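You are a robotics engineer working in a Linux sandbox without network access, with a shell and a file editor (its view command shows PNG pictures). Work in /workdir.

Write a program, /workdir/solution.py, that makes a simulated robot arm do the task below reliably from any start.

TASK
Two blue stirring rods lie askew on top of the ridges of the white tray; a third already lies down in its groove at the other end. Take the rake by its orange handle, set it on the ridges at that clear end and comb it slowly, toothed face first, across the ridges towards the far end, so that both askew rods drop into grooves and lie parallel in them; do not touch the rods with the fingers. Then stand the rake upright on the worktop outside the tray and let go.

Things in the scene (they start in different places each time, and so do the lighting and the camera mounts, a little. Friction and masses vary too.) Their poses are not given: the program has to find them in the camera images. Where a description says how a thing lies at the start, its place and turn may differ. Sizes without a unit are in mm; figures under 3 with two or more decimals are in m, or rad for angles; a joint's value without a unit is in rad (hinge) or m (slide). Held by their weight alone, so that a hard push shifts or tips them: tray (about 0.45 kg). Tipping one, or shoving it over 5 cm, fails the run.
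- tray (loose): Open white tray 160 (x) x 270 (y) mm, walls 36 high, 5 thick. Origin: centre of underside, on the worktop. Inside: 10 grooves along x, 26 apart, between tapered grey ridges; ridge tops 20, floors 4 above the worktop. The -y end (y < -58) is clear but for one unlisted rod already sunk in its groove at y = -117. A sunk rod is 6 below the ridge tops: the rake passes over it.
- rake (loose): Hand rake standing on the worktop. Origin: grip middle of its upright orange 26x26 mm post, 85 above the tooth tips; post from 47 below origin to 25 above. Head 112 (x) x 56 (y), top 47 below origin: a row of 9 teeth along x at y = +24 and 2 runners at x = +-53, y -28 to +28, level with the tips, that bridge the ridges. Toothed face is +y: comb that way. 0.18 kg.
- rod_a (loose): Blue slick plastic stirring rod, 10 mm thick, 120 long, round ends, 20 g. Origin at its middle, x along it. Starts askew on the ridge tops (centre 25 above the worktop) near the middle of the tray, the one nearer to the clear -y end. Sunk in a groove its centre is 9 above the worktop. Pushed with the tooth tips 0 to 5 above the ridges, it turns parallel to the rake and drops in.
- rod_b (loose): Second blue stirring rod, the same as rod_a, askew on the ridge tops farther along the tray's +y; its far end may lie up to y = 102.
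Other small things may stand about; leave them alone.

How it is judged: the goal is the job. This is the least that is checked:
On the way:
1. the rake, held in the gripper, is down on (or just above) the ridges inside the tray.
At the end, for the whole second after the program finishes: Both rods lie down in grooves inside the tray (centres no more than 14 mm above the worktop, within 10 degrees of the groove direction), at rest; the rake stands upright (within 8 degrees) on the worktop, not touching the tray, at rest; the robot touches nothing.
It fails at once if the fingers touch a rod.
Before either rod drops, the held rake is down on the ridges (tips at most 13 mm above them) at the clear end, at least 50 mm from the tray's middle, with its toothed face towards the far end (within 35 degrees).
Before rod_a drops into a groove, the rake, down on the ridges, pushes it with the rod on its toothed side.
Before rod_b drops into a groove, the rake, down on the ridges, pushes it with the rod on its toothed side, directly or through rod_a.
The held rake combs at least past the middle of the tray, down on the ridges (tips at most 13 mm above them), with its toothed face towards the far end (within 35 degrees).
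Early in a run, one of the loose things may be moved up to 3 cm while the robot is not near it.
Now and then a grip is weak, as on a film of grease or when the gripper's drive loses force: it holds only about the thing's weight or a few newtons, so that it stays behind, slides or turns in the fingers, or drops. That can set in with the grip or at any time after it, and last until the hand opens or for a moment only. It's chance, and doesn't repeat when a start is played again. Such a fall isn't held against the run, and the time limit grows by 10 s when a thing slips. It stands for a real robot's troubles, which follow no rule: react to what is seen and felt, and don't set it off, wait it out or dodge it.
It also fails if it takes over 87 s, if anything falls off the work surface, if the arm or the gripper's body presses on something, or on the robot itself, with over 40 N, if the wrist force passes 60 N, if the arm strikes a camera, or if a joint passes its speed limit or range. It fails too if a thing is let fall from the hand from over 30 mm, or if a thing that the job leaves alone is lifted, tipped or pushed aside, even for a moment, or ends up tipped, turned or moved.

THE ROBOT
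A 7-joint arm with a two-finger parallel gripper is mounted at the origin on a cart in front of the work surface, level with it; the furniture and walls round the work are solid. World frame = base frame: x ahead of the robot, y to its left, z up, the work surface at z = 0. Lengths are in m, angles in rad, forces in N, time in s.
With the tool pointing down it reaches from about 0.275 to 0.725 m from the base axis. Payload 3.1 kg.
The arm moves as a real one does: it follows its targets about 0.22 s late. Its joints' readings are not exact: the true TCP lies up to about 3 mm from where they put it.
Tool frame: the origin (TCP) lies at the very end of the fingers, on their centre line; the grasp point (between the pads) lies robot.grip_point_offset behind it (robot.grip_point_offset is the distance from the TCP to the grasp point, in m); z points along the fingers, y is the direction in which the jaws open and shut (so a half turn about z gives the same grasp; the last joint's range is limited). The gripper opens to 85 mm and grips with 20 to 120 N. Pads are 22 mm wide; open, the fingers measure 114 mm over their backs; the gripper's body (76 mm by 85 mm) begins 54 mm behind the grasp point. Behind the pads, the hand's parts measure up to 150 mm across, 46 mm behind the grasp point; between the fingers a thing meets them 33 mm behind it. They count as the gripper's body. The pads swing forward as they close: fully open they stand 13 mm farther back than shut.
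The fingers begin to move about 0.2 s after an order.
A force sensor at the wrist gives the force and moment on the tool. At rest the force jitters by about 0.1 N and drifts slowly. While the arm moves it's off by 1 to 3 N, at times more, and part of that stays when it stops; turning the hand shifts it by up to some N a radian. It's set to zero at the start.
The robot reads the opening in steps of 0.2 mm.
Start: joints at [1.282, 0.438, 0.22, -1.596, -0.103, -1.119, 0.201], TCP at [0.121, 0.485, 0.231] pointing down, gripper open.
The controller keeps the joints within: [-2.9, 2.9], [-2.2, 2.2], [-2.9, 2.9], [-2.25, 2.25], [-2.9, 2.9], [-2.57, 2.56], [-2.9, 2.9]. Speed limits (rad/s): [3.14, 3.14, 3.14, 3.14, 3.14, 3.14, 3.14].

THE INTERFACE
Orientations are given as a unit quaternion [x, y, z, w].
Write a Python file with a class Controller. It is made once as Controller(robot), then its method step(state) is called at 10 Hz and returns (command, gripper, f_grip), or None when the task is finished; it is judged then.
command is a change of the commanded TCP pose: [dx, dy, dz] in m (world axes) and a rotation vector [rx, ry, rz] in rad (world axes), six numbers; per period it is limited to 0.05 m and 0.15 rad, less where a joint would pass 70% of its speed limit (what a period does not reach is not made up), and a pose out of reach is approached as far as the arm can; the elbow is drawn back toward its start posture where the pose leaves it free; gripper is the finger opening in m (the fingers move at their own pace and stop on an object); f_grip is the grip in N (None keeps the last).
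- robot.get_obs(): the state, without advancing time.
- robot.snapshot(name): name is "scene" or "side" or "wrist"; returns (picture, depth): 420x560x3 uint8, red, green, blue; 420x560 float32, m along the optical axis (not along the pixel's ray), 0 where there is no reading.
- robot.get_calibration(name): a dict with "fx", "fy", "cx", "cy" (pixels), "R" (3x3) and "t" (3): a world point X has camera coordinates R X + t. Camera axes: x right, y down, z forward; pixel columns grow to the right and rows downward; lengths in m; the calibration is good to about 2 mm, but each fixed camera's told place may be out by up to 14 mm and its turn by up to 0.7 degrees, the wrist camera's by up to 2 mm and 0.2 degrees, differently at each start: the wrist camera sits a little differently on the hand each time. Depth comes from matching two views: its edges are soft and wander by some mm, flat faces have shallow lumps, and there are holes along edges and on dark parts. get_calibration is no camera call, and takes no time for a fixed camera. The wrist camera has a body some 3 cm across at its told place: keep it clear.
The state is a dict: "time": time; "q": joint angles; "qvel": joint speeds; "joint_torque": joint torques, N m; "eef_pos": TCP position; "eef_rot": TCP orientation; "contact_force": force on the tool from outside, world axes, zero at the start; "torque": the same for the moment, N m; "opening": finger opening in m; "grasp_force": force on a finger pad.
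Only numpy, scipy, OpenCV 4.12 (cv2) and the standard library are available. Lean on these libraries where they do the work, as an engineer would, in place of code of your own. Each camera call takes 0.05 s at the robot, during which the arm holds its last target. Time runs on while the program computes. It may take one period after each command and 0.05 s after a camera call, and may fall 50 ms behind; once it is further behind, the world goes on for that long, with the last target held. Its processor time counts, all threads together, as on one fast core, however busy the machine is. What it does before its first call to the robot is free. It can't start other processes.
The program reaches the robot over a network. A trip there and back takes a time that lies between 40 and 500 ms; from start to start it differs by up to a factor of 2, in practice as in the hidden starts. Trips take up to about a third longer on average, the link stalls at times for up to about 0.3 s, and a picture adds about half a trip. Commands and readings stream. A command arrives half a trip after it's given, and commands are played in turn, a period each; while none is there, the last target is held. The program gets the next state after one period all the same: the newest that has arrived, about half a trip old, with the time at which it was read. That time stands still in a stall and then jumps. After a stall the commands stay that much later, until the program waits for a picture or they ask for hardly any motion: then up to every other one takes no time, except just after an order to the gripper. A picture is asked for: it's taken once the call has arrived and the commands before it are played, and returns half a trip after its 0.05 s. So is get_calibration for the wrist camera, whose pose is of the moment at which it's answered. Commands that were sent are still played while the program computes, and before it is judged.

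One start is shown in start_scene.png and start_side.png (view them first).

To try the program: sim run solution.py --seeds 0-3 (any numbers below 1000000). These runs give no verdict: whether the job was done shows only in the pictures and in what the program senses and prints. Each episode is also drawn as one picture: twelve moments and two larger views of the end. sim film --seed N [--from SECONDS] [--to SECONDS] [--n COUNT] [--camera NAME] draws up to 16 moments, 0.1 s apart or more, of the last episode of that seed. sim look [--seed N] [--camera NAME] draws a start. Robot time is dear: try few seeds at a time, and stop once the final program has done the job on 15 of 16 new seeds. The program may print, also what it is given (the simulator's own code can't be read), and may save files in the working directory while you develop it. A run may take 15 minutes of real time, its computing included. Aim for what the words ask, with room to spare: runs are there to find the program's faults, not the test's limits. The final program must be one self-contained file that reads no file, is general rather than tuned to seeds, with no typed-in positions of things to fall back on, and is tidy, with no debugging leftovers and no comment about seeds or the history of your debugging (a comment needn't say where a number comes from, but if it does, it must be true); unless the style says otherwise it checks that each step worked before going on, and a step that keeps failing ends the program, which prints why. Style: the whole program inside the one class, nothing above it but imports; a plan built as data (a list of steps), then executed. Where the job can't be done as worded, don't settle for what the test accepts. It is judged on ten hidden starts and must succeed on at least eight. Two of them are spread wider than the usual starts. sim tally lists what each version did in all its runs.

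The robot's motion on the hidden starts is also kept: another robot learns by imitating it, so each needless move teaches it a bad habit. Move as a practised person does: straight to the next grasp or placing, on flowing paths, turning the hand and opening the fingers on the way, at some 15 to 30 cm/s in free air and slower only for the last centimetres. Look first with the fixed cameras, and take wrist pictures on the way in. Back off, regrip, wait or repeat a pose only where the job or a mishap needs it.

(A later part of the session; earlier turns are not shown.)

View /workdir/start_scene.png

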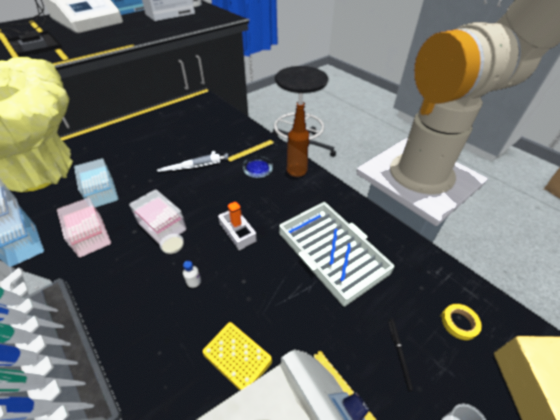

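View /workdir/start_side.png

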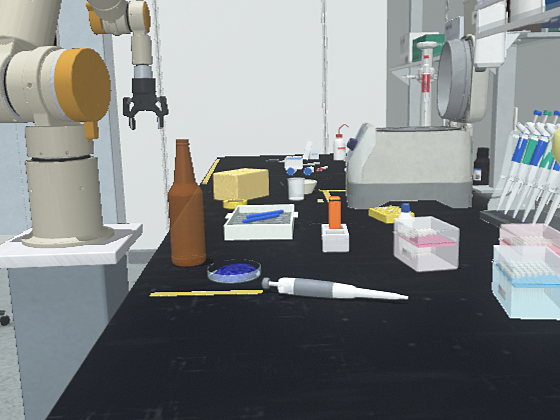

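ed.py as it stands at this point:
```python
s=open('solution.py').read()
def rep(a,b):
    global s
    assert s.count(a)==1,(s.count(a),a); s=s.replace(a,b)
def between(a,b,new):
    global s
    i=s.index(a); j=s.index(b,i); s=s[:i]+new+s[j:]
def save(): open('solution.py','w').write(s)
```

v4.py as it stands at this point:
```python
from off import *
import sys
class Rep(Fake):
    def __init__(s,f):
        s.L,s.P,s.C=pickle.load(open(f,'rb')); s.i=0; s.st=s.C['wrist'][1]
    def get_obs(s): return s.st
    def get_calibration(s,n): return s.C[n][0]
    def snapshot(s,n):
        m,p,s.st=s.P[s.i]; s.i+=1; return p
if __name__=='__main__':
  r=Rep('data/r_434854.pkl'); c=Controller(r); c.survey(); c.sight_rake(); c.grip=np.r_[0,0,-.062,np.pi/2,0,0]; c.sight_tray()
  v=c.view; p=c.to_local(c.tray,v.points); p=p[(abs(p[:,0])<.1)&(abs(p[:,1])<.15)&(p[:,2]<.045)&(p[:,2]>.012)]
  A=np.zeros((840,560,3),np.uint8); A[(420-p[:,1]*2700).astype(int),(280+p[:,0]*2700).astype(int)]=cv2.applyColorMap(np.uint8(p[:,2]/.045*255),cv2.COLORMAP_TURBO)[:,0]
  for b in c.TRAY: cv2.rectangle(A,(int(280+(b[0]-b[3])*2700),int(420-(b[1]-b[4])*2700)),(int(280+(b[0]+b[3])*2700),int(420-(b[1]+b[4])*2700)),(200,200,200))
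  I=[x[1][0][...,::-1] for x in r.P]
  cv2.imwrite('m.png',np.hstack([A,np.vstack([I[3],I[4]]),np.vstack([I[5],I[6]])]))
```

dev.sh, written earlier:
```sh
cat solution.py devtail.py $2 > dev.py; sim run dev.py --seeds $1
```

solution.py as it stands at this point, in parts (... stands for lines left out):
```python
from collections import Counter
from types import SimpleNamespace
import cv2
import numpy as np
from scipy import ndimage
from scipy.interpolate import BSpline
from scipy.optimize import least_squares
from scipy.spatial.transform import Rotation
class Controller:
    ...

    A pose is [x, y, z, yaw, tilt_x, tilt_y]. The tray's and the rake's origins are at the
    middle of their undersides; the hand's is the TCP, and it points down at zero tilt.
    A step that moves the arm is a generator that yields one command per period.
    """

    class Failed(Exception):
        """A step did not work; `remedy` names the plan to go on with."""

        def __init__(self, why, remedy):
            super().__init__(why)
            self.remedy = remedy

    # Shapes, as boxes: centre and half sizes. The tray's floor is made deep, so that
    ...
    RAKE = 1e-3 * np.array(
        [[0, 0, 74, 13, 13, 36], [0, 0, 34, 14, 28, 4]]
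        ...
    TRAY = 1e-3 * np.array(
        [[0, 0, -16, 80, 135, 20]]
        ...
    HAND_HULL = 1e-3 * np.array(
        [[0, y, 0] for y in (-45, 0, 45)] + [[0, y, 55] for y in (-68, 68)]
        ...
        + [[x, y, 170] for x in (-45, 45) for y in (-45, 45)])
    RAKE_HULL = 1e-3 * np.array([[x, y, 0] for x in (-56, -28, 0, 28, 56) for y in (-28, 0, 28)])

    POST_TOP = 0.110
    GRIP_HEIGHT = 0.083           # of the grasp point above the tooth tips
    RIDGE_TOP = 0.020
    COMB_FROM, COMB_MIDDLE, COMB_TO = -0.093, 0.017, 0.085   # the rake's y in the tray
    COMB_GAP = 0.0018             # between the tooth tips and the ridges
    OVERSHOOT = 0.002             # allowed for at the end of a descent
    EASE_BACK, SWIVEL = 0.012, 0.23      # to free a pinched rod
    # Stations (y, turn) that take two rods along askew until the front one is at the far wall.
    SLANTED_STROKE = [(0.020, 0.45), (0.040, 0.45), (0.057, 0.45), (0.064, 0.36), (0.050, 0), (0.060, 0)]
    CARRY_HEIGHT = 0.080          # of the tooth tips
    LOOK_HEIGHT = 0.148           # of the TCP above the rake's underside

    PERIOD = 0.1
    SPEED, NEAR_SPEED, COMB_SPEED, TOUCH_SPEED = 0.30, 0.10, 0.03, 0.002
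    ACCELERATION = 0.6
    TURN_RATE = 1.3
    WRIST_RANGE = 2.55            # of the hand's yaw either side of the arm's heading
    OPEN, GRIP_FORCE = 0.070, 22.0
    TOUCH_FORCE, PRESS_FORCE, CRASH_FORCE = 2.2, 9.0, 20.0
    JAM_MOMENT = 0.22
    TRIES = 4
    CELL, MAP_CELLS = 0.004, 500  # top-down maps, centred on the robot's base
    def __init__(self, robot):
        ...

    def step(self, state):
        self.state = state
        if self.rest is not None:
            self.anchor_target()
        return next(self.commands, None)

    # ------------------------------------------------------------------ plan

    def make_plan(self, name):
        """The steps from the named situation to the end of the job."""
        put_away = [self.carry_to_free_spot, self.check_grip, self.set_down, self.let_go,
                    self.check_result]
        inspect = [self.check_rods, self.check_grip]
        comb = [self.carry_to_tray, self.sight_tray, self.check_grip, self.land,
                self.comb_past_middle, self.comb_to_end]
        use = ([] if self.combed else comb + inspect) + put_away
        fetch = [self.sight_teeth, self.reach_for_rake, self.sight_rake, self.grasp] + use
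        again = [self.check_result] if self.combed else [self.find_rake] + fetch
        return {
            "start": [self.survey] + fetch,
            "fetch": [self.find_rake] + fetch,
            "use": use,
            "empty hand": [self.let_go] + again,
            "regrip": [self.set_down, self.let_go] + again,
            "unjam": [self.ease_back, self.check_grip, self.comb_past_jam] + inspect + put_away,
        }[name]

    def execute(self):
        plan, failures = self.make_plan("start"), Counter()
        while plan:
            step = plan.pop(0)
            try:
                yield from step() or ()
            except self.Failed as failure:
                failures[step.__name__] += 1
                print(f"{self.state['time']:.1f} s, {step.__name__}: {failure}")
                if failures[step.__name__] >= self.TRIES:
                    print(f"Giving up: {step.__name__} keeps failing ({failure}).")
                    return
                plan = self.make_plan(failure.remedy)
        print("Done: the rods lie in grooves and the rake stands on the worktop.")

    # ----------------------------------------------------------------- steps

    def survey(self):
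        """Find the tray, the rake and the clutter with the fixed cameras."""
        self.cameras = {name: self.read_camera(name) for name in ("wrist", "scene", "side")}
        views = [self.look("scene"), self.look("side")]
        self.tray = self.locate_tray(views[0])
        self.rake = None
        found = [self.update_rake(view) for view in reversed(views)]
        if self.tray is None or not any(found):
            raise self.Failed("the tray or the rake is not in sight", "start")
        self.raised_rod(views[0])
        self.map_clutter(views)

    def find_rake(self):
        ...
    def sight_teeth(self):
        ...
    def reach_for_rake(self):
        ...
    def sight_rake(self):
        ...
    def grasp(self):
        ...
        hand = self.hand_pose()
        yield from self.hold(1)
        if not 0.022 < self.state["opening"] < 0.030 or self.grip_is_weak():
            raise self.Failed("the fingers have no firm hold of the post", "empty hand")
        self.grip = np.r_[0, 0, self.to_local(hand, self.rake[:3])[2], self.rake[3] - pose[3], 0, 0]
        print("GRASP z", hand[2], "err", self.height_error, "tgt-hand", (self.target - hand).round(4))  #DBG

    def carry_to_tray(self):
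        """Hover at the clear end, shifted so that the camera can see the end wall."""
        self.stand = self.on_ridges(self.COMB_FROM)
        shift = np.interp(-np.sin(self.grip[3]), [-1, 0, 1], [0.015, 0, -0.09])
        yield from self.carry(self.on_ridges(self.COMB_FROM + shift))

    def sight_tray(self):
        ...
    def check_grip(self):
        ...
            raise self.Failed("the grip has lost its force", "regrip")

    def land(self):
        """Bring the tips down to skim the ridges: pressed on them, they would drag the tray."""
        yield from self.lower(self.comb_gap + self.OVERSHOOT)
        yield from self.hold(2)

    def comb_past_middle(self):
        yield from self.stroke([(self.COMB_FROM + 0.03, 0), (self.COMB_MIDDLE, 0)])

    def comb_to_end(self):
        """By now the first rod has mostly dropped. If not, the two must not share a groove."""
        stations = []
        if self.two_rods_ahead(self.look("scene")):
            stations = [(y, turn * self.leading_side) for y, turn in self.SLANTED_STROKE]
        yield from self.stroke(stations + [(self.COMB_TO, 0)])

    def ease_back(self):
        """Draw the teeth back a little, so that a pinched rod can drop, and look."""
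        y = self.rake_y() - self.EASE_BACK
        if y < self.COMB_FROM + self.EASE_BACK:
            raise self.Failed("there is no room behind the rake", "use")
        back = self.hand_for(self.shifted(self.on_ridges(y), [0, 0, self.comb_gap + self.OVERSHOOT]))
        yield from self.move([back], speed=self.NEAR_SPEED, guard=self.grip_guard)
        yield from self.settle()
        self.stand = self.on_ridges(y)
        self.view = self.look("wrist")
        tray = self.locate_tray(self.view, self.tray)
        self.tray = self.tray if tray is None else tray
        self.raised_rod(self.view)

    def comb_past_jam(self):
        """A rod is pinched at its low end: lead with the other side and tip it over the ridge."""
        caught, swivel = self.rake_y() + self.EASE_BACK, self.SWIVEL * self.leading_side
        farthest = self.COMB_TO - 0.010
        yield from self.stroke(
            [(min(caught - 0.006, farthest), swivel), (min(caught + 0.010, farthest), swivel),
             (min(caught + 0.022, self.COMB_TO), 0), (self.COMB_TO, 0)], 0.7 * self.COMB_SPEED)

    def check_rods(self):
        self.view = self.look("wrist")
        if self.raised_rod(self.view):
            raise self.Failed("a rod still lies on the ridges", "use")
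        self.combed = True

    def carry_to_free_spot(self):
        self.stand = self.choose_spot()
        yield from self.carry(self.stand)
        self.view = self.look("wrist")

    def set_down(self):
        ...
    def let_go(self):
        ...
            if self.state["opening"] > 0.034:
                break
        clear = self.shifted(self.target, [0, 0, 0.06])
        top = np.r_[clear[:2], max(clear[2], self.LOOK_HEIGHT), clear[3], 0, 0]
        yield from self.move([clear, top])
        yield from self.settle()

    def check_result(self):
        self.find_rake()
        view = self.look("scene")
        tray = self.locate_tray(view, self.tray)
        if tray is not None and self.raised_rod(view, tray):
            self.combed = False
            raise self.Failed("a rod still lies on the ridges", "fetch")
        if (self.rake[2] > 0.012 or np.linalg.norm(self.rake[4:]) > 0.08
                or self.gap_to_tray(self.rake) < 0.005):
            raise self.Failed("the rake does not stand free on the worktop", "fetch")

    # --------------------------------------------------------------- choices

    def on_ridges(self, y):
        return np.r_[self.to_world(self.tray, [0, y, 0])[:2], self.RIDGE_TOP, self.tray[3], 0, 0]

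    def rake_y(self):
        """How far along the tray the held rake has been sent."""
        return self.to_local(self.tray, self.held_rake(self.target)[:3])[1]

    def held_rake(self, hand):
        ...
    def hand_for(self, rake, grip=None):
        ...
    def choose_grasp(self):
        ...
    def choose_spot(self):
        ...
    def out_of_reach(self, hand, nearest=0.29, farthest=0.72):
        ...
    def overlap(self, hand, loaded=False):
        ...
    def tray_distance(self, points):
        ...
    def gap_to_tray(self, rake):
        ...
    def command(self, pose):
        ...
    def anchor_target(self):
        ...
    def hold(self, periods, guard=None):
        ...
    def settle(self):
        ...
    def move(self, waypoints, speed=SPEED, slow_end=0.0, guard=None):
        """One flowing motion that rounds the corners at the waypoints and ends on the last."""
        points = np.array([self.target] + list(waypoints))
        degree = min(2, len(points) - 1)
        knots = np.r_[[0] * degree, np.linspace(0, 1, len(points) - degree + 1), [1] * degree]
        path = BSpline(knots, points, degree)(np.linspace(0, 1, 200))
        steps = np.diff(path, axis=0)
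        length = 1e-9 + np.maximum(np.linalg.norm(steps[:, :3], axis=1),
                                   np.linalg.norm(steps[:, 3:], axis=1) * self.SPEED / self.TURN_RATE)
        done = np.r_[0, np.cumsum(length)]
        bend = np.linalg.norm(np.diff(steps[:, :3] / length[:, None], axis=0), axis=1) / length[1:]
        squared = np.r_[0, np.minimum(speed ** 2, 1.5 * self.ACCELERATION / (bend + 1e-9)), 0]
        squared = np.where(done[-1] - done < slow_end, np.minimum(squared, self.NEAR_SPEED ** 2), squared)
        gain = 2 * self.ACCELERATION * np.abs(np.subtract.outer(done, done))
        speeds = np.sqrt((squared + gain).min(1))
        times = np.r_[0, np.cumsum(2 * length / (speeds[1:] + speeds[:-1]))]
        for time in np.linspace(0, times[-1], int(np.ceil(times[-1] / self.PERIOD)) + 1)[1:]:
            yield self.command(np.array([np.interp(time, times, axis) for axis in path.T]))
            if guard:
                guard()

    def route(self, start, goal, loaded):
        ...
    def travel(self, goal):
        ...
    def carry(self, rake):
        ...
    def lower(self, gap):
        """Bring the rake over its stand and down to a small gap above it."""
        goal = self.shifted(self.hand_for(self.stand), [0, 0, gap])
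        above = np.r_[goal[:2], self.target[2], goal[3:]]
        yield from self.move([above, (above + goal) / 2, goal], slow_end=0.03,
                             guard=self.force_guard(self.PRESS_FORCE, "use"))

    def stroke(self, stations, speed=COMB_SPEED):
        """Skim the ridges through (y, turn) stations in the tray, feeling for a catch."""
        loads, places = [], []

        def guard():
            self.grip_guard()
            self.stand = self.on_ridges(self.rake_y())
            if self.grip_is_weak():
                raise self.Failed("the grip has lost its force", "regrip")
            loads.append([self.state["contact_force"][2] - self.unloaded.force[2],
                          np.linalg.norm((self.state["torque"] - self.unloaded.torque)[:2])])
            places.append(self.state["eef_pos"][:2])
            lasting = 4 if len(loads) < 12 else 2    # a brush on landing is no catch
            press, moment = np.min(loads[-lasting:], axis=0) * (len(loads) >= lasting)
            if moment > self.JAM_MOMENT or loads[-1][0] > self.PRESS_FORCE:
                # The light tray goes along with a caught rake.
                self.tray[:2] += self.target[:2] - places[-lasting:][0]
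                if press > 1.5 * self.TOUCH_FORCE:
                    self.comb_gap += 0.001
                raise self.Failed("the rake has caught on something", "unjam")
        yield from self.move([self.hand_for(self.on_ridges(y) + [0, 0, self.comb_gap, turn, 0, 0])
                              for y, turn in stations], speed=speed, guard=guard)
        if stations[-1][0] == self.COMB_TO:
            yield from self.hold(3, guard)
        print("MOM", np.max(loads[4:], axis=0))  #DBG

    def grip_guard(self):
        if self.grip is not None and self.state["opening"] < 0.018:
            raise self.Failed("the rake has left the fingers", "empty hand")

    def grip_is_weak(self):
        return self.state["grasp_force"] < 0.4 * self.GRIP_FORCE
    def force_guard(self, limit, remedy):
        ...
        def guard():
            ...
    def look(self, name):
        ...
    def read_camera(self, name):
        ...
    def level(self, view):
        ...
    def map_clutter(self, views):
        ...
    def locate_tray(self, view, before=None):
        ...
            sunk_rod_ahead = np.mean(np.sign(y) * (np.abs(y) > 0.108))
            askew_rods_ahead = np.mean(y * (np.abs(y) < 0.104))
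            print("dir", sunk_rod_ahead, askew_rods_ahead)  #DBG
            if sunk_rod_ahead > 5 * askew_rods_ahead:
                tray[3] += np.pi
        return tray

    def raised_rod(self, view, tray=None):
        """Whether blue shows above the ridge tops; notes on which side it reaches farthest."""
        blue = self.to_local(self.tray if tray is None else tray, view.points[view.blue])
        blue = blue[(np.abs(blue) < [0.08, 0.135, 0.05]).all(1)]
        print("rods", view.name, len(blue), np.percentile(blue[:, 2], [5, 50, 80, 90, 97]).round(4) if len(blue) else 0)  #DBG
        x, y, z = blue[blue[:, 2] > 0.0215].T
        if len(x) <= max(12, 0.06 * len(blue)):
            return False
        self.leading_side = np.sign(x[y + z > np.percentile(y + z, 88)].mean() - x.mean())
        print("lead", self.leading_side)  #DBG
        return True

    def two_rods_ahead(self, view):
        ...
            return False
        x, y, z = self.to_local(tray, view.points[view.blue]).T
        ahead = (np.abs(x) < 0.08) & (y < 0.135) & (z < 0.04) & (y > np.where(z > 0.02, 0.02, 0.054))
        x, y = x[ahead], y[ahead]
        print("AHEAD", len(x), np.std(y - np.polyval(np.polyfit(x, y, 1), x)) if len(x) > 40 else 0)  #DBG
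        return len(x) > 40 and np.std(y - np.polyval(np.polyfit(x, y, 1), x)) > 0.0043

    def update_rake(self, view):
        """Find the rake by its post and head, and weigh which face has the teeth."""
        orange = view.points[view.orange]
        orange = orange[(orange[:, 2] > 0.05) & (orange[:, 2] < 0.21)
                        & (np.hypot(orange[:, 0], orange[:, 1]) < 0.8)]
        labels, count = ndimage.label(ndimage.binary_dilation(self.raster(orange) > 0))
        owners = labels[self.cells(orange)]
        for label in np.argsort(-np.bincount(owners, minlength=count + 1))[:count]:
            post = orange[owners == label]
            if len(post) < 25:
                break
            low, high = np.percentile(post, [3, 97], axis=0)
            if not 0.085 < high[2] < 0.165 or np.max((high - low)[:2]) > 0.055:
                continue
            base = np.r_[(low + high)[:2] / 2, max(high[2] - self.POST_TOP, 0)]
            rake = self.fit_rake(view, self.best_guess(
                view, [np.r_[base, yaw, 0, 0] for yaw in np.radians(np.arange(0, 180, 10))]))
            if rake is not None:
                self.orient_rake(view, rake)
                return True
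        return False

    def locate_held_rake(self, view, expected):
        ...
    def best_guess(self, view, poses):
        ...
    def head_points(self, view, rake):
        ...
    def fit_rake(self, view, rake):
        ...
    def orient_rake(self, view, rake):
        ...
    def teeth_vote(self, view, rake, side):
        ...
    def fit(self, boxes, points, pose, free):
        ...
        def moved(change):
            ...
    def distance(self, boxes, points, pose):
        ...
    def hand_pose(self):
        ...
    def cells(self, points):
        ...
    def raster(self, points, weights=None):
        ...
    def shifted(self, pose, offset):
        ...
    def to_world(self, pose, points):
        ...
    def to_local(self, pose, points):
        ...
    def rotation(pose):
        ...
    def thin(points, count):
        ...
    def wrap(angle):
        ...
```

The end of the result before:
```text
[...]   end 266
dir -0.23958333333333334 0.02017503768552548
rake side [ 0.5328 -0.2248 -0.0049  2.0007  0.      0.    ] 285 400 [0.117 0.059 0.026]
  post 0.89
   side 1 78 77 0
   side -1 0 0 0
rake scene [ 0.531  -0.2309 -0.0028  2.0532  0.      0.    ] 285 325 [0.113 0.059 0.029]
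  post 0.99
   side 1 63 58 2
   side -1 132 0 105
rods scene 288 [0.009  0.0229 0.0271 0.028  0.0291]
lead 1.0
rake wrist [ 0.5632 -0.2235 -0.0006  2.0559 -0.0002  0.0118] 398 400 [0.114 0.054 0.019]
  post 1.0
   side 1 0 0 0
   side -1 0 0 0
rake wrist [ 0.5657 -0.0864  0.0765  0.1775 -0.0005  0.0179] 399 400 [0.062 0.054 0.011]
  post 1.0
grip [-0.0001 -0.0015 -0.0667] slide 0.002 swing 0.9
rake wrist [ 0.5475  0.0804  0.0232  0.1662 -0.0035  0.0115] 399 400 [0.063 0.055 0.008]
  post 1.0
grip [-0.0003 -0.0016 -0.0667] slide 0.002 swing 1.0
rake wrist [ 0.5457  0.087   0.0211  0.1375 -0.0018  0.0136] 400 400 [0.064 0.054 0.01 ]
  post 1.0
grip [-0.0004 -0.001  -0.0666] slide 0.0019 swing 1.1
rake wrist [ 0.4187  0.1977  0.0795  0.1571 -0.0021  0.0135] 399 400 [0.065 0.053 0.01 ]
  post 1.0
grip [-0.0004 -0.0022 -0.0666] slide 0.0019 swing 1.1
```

```bash
cd /workdir; python3 - <<'E'
from ed import *
rep("COMB_GAP = 0.0018 ","COMB_GAP = 0.0024 ")
rep("OVERSHOOT = 0.002  ","OVERSHOOT = 0.0015 ")
rep("[(0.020, 0.45), (0.040, 0.45),","[(0.024, 0.45), (0.040, 0.45),")
rep("np.linalg.norm(steps[:, 3:], axis=1) * self.SPEED / self.TURN_RATE)","np.linalg.norm(steps[:, 3:], axis=1) * lever)")
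rep("        steps = np.diff(path, axis=0)\n","        steps = np.diff(path, axis=0)\n        lever = max(speed / self.TURN_RATE, 0.07)    # a turn counts as this much way a radian\n")
between("        inspect = [","        fetch =",'''        stroke = [self.comb_past_middle, self.comb_to_end, self.check_rods, self.check_grip]
        to_tray = [self.carry_to_tray, self.sight_tray, self.check_grip, self.land]
        use = ([] if self.combed else to_tray + stroke) + put_away
''')
rep("self.comb_past_jam] + inspect + put_away","self.comb_past_jam] + stroke + put_away")
rep('''                if failures[step.__name__] >= self.TRIES:
                    print(f"Giving up: {step.__name__} keeps failing ({failure}).")''','''                if failure.remedy is None or failures[step.__name__] >= self.TRIES:
                    print(f"Giving up at {step.__name__}: {failure}.")''')
rep("names the plan to go on with.","names the plan to go on with, if there is one.")
between("    def comb_past_middle","    def ease_back",'''    def comb_past_middle(self):
        y = self.rake_y()
        if y < self.COMB_MIDDLE - 0.005:
            yield from self.stroke([(0.7 * y + 0.3 * self.COMB_MIDDLE, 0), (self.COMB_MIDDLE, 0)])

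    def comb_to_end(self):
        """By now the first rod has mostly dropped. If not, the two must not share a groove."""
        stations = []
        if self.rake_y() < self.SLANTED_STROKE[1][0] and self.two_rods_ahead(self.look("scene")):
            stations = [(y, turn * self.leading_side) for y, turn in self.SLANTED_STROKE]
        yield from self.stroke(stations + [(self.COMB_TO, 0)], then_wait=3)

''')
rep("(min(caught + 0.022, self.COMB_TO), 0), (self.COMB_TO, 0)], 0.7 * self.COMB_SPEED)","(min(caught + 0.022, self.COMB_TO - 0.002), 0)], speed=0.6 * self.COMB_SPEED)")
between("    def stroke","    def grip_guard",'''    def stroke(self, stations, speed=COMB_SPEED, then_wait=0):
        """Skim the ridges through (y, turn) stations in the tray, feeling for a catch."""
        pinched = dragged = 0

        def guard():
            nonlocal pinched, dragged
            self.grip_guard()
            self.stand = self.on_ridges(self.rake_y())
            if self.grip_is_weak():
                raise self.Failed("the grip has lost its force", "regrip")
            press = self.state["contact_force"][2] - self.unloaded.force[2]
            moment = np.linalg.norm((self.state["torque"] - self.unloaded.torque)[:2])
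            self.mom = max(getattr(self, "mom", 0), moment); self.prs = max(getattr(self, "prs", 0), press)  #DBG
            # A pinched rod holds the rake back without pressing; a brush on the ridges passes.
            dragged = dragged + 1 if moment > self.JAM_MOMENT else 0
            pinched = pinched + 1 if dragged and press < self.TOUCH_FORCE else 0
            if pinched >= 2 or dragged >= 5 or press > self.CRASH_FORCE:
                # The light tray goes along with a caught rake.
                self.tray[:2] += self.target[:2] - self.state["eef_pos"][:2]
                self.comb_gap += 0.001 * (press > self.TOUCH_FORCE)
                raise self.Failed("the rake has caught on something", "unjam")
        yield from self.move([self.hand_for(self.on_ridges(y) + [0, 0, self.comb_gap, turn, 0, 0])
                              for y, turn in stations], speed=speed, guard=guard)
        yield from self.hold(then_wait, guard)
        print("MOM", round(self.prs, 1), round(self.mom, 2))  #DBG

''')
between("    def raised_rod","    def update_rake",'''    def raised_rods(self, view, tray):
        """The blue points, in the tray's frame, that are too high for a rod sunk in a groove."""
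        blue = self.to_local(tray, view.points[view.blue])
        blue = blue[(np.abs(blue) < [0.08, 0.135, 0.05]).all(1)]
        print("rods", view.name, len(blue), np.percentile(blue[:, 2], [5, 50, 80, 90, 97]).round(4) if len(blue) else 0)  #DBG
        raised = blue[blue[:, 2] > 0.0185]
        return raised if len(raised) > max(15, 0.12 * len(blue)) else raised[:0]

    def within_teeth(self, raised):
        """Whether a raised rod stands high enough for the teeth to push it."""
        return len(raised) > 0 and np.percentile(raised[:, 2], 90) > self.RIDGE_TOP + 0.0045

    def note_leading_side(self, view):
        x, y, z = self.raised_rods(view, self.tray).T
        if len(x):
            self.leading_side = np.sign(x[y + z > np.percentile(y + z, 88)].mean() - x.mean())

    def two_rods_ahead(self, view):
        """Whether the blue in front of the teeth is too broad to be a single rod."""
        tray = self.locate_tray(view, self.tray)
        if tray is None:
            return False
        x, y, z = self.to_local(tray, view.points[view.blue]).T
        ahead = (np.abs(x) < 0.08) & (y > self.COMB_MIDDLE + 0.031) & (y < 0.135) & (z < 0.04)
        x, y = x[ahead], y[ahead]
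        if len(x) < 40:
            return False
        across = y - np.polyval(np.polyfit(x, y, 1), x)
        print("AHEAD", len(x), np.ptp(np.percentile(across, [15, 85])))  #DBG
        return np.ptp(np.percentile(across, [15, 85])) > 0.0095

''')
rep("        self.raised_rod(views[0])\n","        self.note_leading_side(views[0])\n")
rep("        self.raised_rod(self.view)\n\n","        self.note_leading_side(self.view)\n\n")
rep("if self.raised_rod(self.view):","if self.within_teeth(self.raised_rods(self.view, self.tray)):")
between("    def check_result","    # ---------",'''    def check_result(self):
        self.find_rake()
        if (self.rake[2] > 0.012 or np.linalg.norm(self.rake[4:]) > 0.08
                or self.gap_to_tray(self.rake) < 0.003):
            raise self.Failed("the rake does not stand free on the worktop", "fetch")
        view = self.look("scene")
        tray = self.locate_tray(view, self.tray)
        raised = self.raised_rods(view, self.tray if tray is None else tray)
        if self.within_teeth(raised):
            self.combed = False
            raise self.Failed("a rod still lies on the ridges", "fetch")
        if len(raised):
            raise self.Failed("two rods share a groove, too low for the rake to part them", None)

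''')
save()
E
python3 - <<'E' | grep AHEAD
from v4 import *
for f in (468449,453507,434854):
  r=Rep(f'data/r_{f}.pkl'); c=Controller(r); c.survey(); r.i=[i for i,p in enumerate(r.P) if p[0]=='scene'][1]; c.two_rods_ahead(c.look('scene'))
E
cat > inj.py <<'E'
_Dev=Controller
class Controller(_Dev):
    CASES={465605:('carry_to_tray',0,.0275),493081:('carry_to_tray',12,.0262),466572:('comb_past_middle',25,.0265),453320:('carry_to_free_spot',9,.0265)}
    n=0; done=False
    def step(s,st):
        o=_Dev.step(s,st)
        if o is None: return o
        name,k,op=s.CASES[int(s.robot.cal['scene'][0]['t'][0]*1e6)]
        if not s.done and (s.cur==name or s.n):
            s.n+=1
            if o[1]>.03: s.done=True
            elif s.n>k: return o[0],(op if s.n<k+7 else 0.0),o[2]
        return o
E
sh dev.sh 7,8,1,2 inj.py | grep -vE "  side|dir |  end|post|tray scene"
```

```text
AHEAD 272 0.02164518544053314
AHEAD 249 0.013302622520088387
AHEAD 135 0.004998489054485918
seed 7: ran (32.48 s, 0.84 s of it while the program computed)
  peaks (forces smoothed over 0.04 s; joint_speed as a share of its limit): {'wrist_N': 7.05, 'joint_speed': 0.27}
  printed:
    >0.0 survey
    rake side [ 0.6546 -0.1259 -0.0041  0.5173  0.      0.    ] 247 359 [0.118 0.061 0.022]
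    rake scene [ 0.6602 -0.129  -0.0004  0.531   0.      0.    ] 349 400 [0.116 0.056 0.03 ]
    rods scene 357 [0.0112 0.0239 0.0274 0.0286 0.0298]
    >0.6 sight_teeth
    >0.6 reach_for_rake
    >4.5 sight_rake
    rake wrist [ 0.6546 -0.1402  0.0003  0.586  -0.0032 -0.0025] 396 400 [0.114 0.056 0.019]
    >4.8 grasp
    GRASP z 0.06247369036438923 err 0.00025396170735326063 tgt-hand [ 0.0002 -0.0001  0.0064  0.0007 -0.0015 -0.0018]
    >6.9 carry_to_tray
    8.0 s, carry_to_tray: the rake has left the fingers
    >8.0 let_go
    >9.6 find_rake
    rake wrist [ 0.6542 -0.1383  0.001   0.579   0.0052  0.0025] 400 400 [0.11  0.057 0.021]
    >9.8 sight_teeth
    >9.8 reach_for_rake
    >11.2 sight_rake
    rake wrist [ 0.6548 -0.1412 -0.0003  0.5967  0.0059  0.0031] 395 400 [0.113 0.054 0.022]
    >11.7 grasp
    GRASP z 0.06437944300460108 err -0.0003136274711385171 tgt-hand [-0.0003  0.0003  0.0045 -0.0002  0.0012  0.0007]
    >13.9 carry_to_tray
    >15.9 sight_tray
    tray wrist [ 0.4956  0.0857 -0.0003  0.0122  0.      0.    ] 1949.0 0.8
    >16.2 check_grip
    rake wrist [ 0.492  -0.0049  0.081   0.0151 -0.0013  0.0129] 400 400 [0.063 0.055 0.011]
    grip [-0.0006 -0.0009 -0.0636] slide -0.0011 swing 0.7
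    >16.2 land
    >17.3 comb_past_middle
    MOM 0.8 0.05
    >21.1 comb_to_end
    AHEAD 131 0.007596502291525156
    MOM 0.8 0.05
    >24.1 check_rods
    rods wrist 3931 [0.0113 0.0136 0.0144 0.0148 0.0154]
    >24.4 check_grip
    rake wrist [ 0.4948  0.1723  0.0229 -0.0274 -0.006   0.0108] 400 400 [0.062 0.056 0.01 ]
    grip [-0.0006  0.0006 -0.0637] slide -0.001 swing 0.6
    >24.4 carry_to_free_spot
    >26.6 check_grip
    rake wrist [ 0.6778  0.034   0.0813 -0.0245 -0.0037  0.0115] 399 400 [0.062 0.055 0.007]
    grip [-0.0007  0.0008 -0.0637] slide -0.001 swing 0.7
    >26.6 set_down
    TOUCH 0.0644 predicted 0.0644
    >28.9 let_go
    >30.5 check_result
    rake wrist [0.6796 0.0309 0.0008 0.0269 0.0039 0.0006] 398 400 [0.113 0.057 0.015]
    rods scene 241 [0.0109 0.0139 0.0156 0.0169 0.018 ]
    Done: the rods lie in grooves and the rake stands on the worktop.
    /workdir/data/r_465605.pkl
seed 8: ran (17.65 s, 0.41 s of it while the program computed)
  peaks (forces smoothed over 0.04 s; joint_speed as a share of its limit): {'wrist_N': 2.68, 'joint_speed': 0.22}
  printed:
    >0.0 survey
    rake side [ 0.5142 -0.2066 -0.001  -0.0584  0.      0.    ] 233 400 [0.108 0.061 0.02 ]
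    rake scene [ 0.5129 -0.1979 -0.0016 -0.0569  0.      0.    ] 288 352 [0.115 0.06  0.025]
    rods scene 262 [0.0102 0.0255 0.0281 0.0293 0.0308]
    >0.8 sight_teeth
    >0.8 reach_for_rake
    >4.6 sight_rake
    rake wrist [ 0.525  -0.1973 -0.0001 -0.0462  0.0074 -0.0008] 396 400 [0.112 0.057 0.023]
    >5.1 grasp
    GRASP z 0.06527095720749947 err -7.352520856536578e-05 tgt-hand [ 0.0011 -0.      0.0036  0.0007 -0.0005 -0.0002]
    >7.4 carry_to_tray
    >9.2 sight_tray
    tray wrist [ 0.5396  0.0393 -0.0001  6.0524  0.      0.    ] 2410.0 0.73
    >9.6 check_grip
    9.6 s, check_grip: the rake is not seen in its place in the fingers
    >9.6 set_down
    10.1 s, set_down: the rake has left the fingers
    >10.1 let_go
    >11.8 find_rake
    13.0 s, find_rake: no standing rake is in sight
    >13.0 find_rake
    14.1 s, find_rake: no standing rake is in sight
    >14.1 find_rake
    15.2 s, find_rake: no standing rake is in sight
    >15.2 find_rake
    16.2 s, find_rake: no standing rake is in sight
    Giving up at find_rake: no standing rake is in sight.
    /workdir/data/r_493081.pkl
seed 1: ran (39.54 s, 0.92 s of it while the program computed)
  peaks (forces smoothed over 0.04 s; joint_speed as a share of its limit): {'wrist_N': 16.67, 'joint_speed': 0.45}
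  printed:
    >0.0 survey
    rake side [ 0.402  -0.2357 -0.0021  1.4405  0.      0.    ] 321 400 [0.117 0.06  0.023]
    rake scene [ 0.4035 -0.2396 -0.0028  1.3874  0.      0.    ] 224 291 [0.118 0.061 0.029]
    rods scene 449 [0.0096 0.0244 0.0278 0.0289 0.0299]
    >0.7 sight_teeth
    >0.7 reach_for_rake
    >4.5 sight_rake
    rake wrist [ 0.4222 -0.2446  0.0006  1.4935  0.0012  0.0052] 396 400 [0.114 0.054 0.021]
    >4.9 grasp
    GRASP z 0.06343576407003335 err 0.0005763611387324578 tgt-hand [ 0.0001  0.0003  0.0055  0.0019 -0.0006 -0.0002]
    >6.9 carry_to_tray
    >9.3 sight_tray
    tray wrist [0.6504 0.0982 0.0006 0.2777 0.     0.    ] 2018.0 0.76
    >9.7 check_grip
    rake wrist [ 0.6803 -0.0031  0.0816  0.2708 -0.0046  0.0102] 398 400 [0.064 0.053 0.009]
    grip [ 0.0003 -0.0007 -0.0626] slide -0.0003 swing 0.7
    >9.7 land
    >10.8 comb_past_middle
    13.7 s, comb_past_middle: the grip has lost its force
    >13.7 set_down
    TOUCH 0.0846 predicted 0.0834
    >14.3 let_go
    >15.8 find_rake
    rake wrist [ 0.6526  0.0922  0.0213  0.2331 -0.0048 -0.0018] 397 400 [0.113 0.057 0.013]
    >16.2 sight_teeth
    >16.2 reach_for_rake
    >17.0 sight_rake
    rake wrist [ 0.6527  0.0898  0.0207  0.284  -0.002  -0.0026] 394 400 [0.11  0.055 0.022]
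    >17.4 grasp
    GRASP z 0.08449496656429226 err 0.0007210338401422399 tgt-hand [-0.0003 -0.0002  0.0044 -0.0002 -0.0001  0.0006]
    >19.4 carry_to_tray
    >20.9 sight_tray
    tray wrist [0.6498 0.0938 0.0007 0.2794 0.     0.    ] 2185.0 0.81
    >21.3 check_grip
    rake wrist [ 0.6749  0.0119  0.081   0.2514 -0.0046  0.0107] 400 400 [0.062 0.056 0.011]
    grip [-0.0005  0.0015 -0.0638] slide 0.0 swing 0.7
    >21.3 land
    >22.4 comb_past_middle
    MOM 3.1 0.34
    >26.2 comb_to_end
    AHEAD 284 0.044323660830051556
    MOM 3.1 0.34
    >31.1 check_rods
    rods wrist 3894 [0.0109 0.0129 0.0137 0.014  0.0145]
    >31.4 check_grip
    rake wrist [0.6263 0.1728 0.0213 0.2964 0.0017 0.015 ] 399 400 [0.066 0.054 0.01 ]
    grip [-0.0003 -0.0009 -0.0638] slide 0.0001 swing 0.6
    >31.4 carry_to_free_spot
    >33.8 check_grip
    rake wrist [0.4286 0.141  0.0816 0.3034 0.0038 0.0084] 397 400 [0.064 0.055 0.008]
    grip [-0.0002 -0.001  -0.0638] slide 0.0 swing 0.4
    >33.8 set_down
    TOUCH 0.0647 predicted 0.0645
    >35.8 let_go
    >37.4 check_result
    rake wrist [0.4262 0.1414 0.0019 0.2915 0.0071 0.0016] 397 400 [0.114 0.056 0.015]
    rods scene 409 [0.0087 0.0123 0.0137 0.0145 0.0156]
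    Done: the rods lie in grooves and the rake stands on the worktop.
    /workdir/data/r_466572.pkl
seed 2: ran (40.73 s, 1.02 s of it while the program computed)
  peaks (forces smoothed over 0.04 s; joint_speed as a share of its limit): {'wrist_N': 19.69, 'joint_speed': 0.3}
  printed:
    >0.0 survey
    rake side [ 0.6449 -0.246   0.001   2.9821  0.      0.    ] 207 389 [0.108 0.058 0.024]
    rake scene [ 0.6354 -0.2494 -0.0024  2.9407  0.      0.    ] 297 376 [0.113 0.06  0.026]
    rods scene 315 [0.0107 0.0249 0.0278 0.029  0.0304]
    >0.7 sight_teeth
    >0.7 reach_for_rake
    >4.8 sight_rake
    rake wrist [ 0.6556 -0.2421  0.0003  2.9585 -0.0013 -0.0023] 394 400 [0.112 0.055 0.023]
    >5.0 grasp
    GRASP z 0.06372104995432398 err 0.0002732887706456447 tgt-hand [ 0.0003 -0.0001  0.0052  0.0006 -0.0013 -0.0011]
    >7.2 carry_to_tray
    >9.2 sight_tray
    tray wrist [0.5528 0.0125 0.0003 6.0416 0.     0.    ] 2217.0 0.78
    >9.5 check_grip
    rake wrist [ 0.5243 -0.0777  0.0819  5.9849 -0.0087  0.0054] 400 400 [0.063 0.056 0.01 ]
    grip [-0.0004 -0.0001 -0.0623] slide -0.0012 swing 0.2
    >9.5 land
    >10.6 comb_past_middle
    MOM 0.3 0.03
    >14.4 comb_to_end
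    AHEAD 127 0.006555380006575101
    MOM 0.3 0.04
    >17.5 check_rods
    rods wrist 4063 [0.0102 0.0134 0.0142 0.0145 0.0151]
    >17.9 check_grip
    rake wrist [0.5722 0.0928 0.0237 6.0659 0.006  0.002 ] 400 400 [0.064 0.054 0.009]
    grip [-0.0005 -0.003  -0.0623] slide -0.0011 swing 0.2
    >17.9 carry_to_free_spot
    >20.2 check_grip
    20.2 s, check_grip: the rake is not seen in its place in the fingers
    >20.2 set_down
    20.3 s, set_down: the rake has left the fingers
    >20.3 let_go
    >22.0 check_result
    rake wrist [ 0.4556  0.1331  0.0201 -0.3134 -0.189  -0.0252] 380 400 [0.11  0.058 0.022]
    22.3 s, check_result: the rake does not stand free on the worktop
    >22.3 find_rake
    rake wrist [ 0.4558  0.133   0.0198 -0.3207 -0.1886 -0.0234] 379 400 [0.111 0.057 0.022]
    >22.7 sight_teeth
    >22.7 reach_for_rake
    >23.8 sight_rake
    rake wrist [ 0.4565  0.1332  0.0191  2.792  -0.189  -0.0209] 384 400 [0.114 0.054 0.023]
    >24.1 grasp
    GRASP z 0.08229438554666879 err 0.0 tgt-hand [-0.0004 -0.      0.0044 -0.0002 -0.0001  0.001 ]
    >26.4 carry_to_free_spot
    27.3 s, carry_to_free_spot: the rake has left the fingers
    >27.3 let_go
    >29.0 check_result
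    rake wrist [ 0.4509  0.1297  0.0195  2.7878 -0.1379 -0.035 ] 394 400 [0.11  0.056 0.021]
    29.4 s, check_result: the rake does not stand free on the worktop
    >29.4 find_rake
    rake wrist [ 0.451   0.1289  0.0192  2.7881 -0.1376 -0.0338] 392 400 [0.113 0.055 0.021]
    >29.7 sight_teeth
    >29.7 reach_for_rake
    >30.6 sight_rake
    rake wrist [ 0.4517  0.1294  0.0184  2.7666 -0.133  -0.0372] 395 400 [0.111 0.055 0.022]
    >31.2 grasp
    GRASP z 0.08181846732845023 err 0.0 tgt-hand [-0.0005  0.0006  0.0048  0.0001 -0.0004  0.0006]
    >33.3 carry_to_free_spot
    >35.2 check_grip
    rake wrist [0.3701 0.1811 0.0794 5.9332 0.0071 0.0086] 400 400 [0.062 0.054 0.011]
    grip [-0.0014 -0.0012 -0.0643] slide 0.0003 swing 0.6
    >35.2 set_down
    TOUCH 0.0652 predicted 0.064
    >37.1 let_go
    >38.7 check_result
    rake wrist [ 0.3716  0.1803  0.0026  2.805   0.0011 -0.0014] 400 400 [0.113 0.055 0.015]
    rods scene 352 [0.0096 0.0122 0.0139 0.0148 0.0164]
    Done: the rods lie in grooves and the rake stands on the worktop.
    /workdir/data/r_453320.pkl
seed 1 drawn, picture: /workdir/pics/film_33_1.png
seed 2 drawn, picture: /workdir/pics/film_33_2.png
seed 7 drawn, picture: /workdir/pics/film_33_7.png
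seed 8 drawn, picture: /workdir/pics/film_33_8.png
4 run
```

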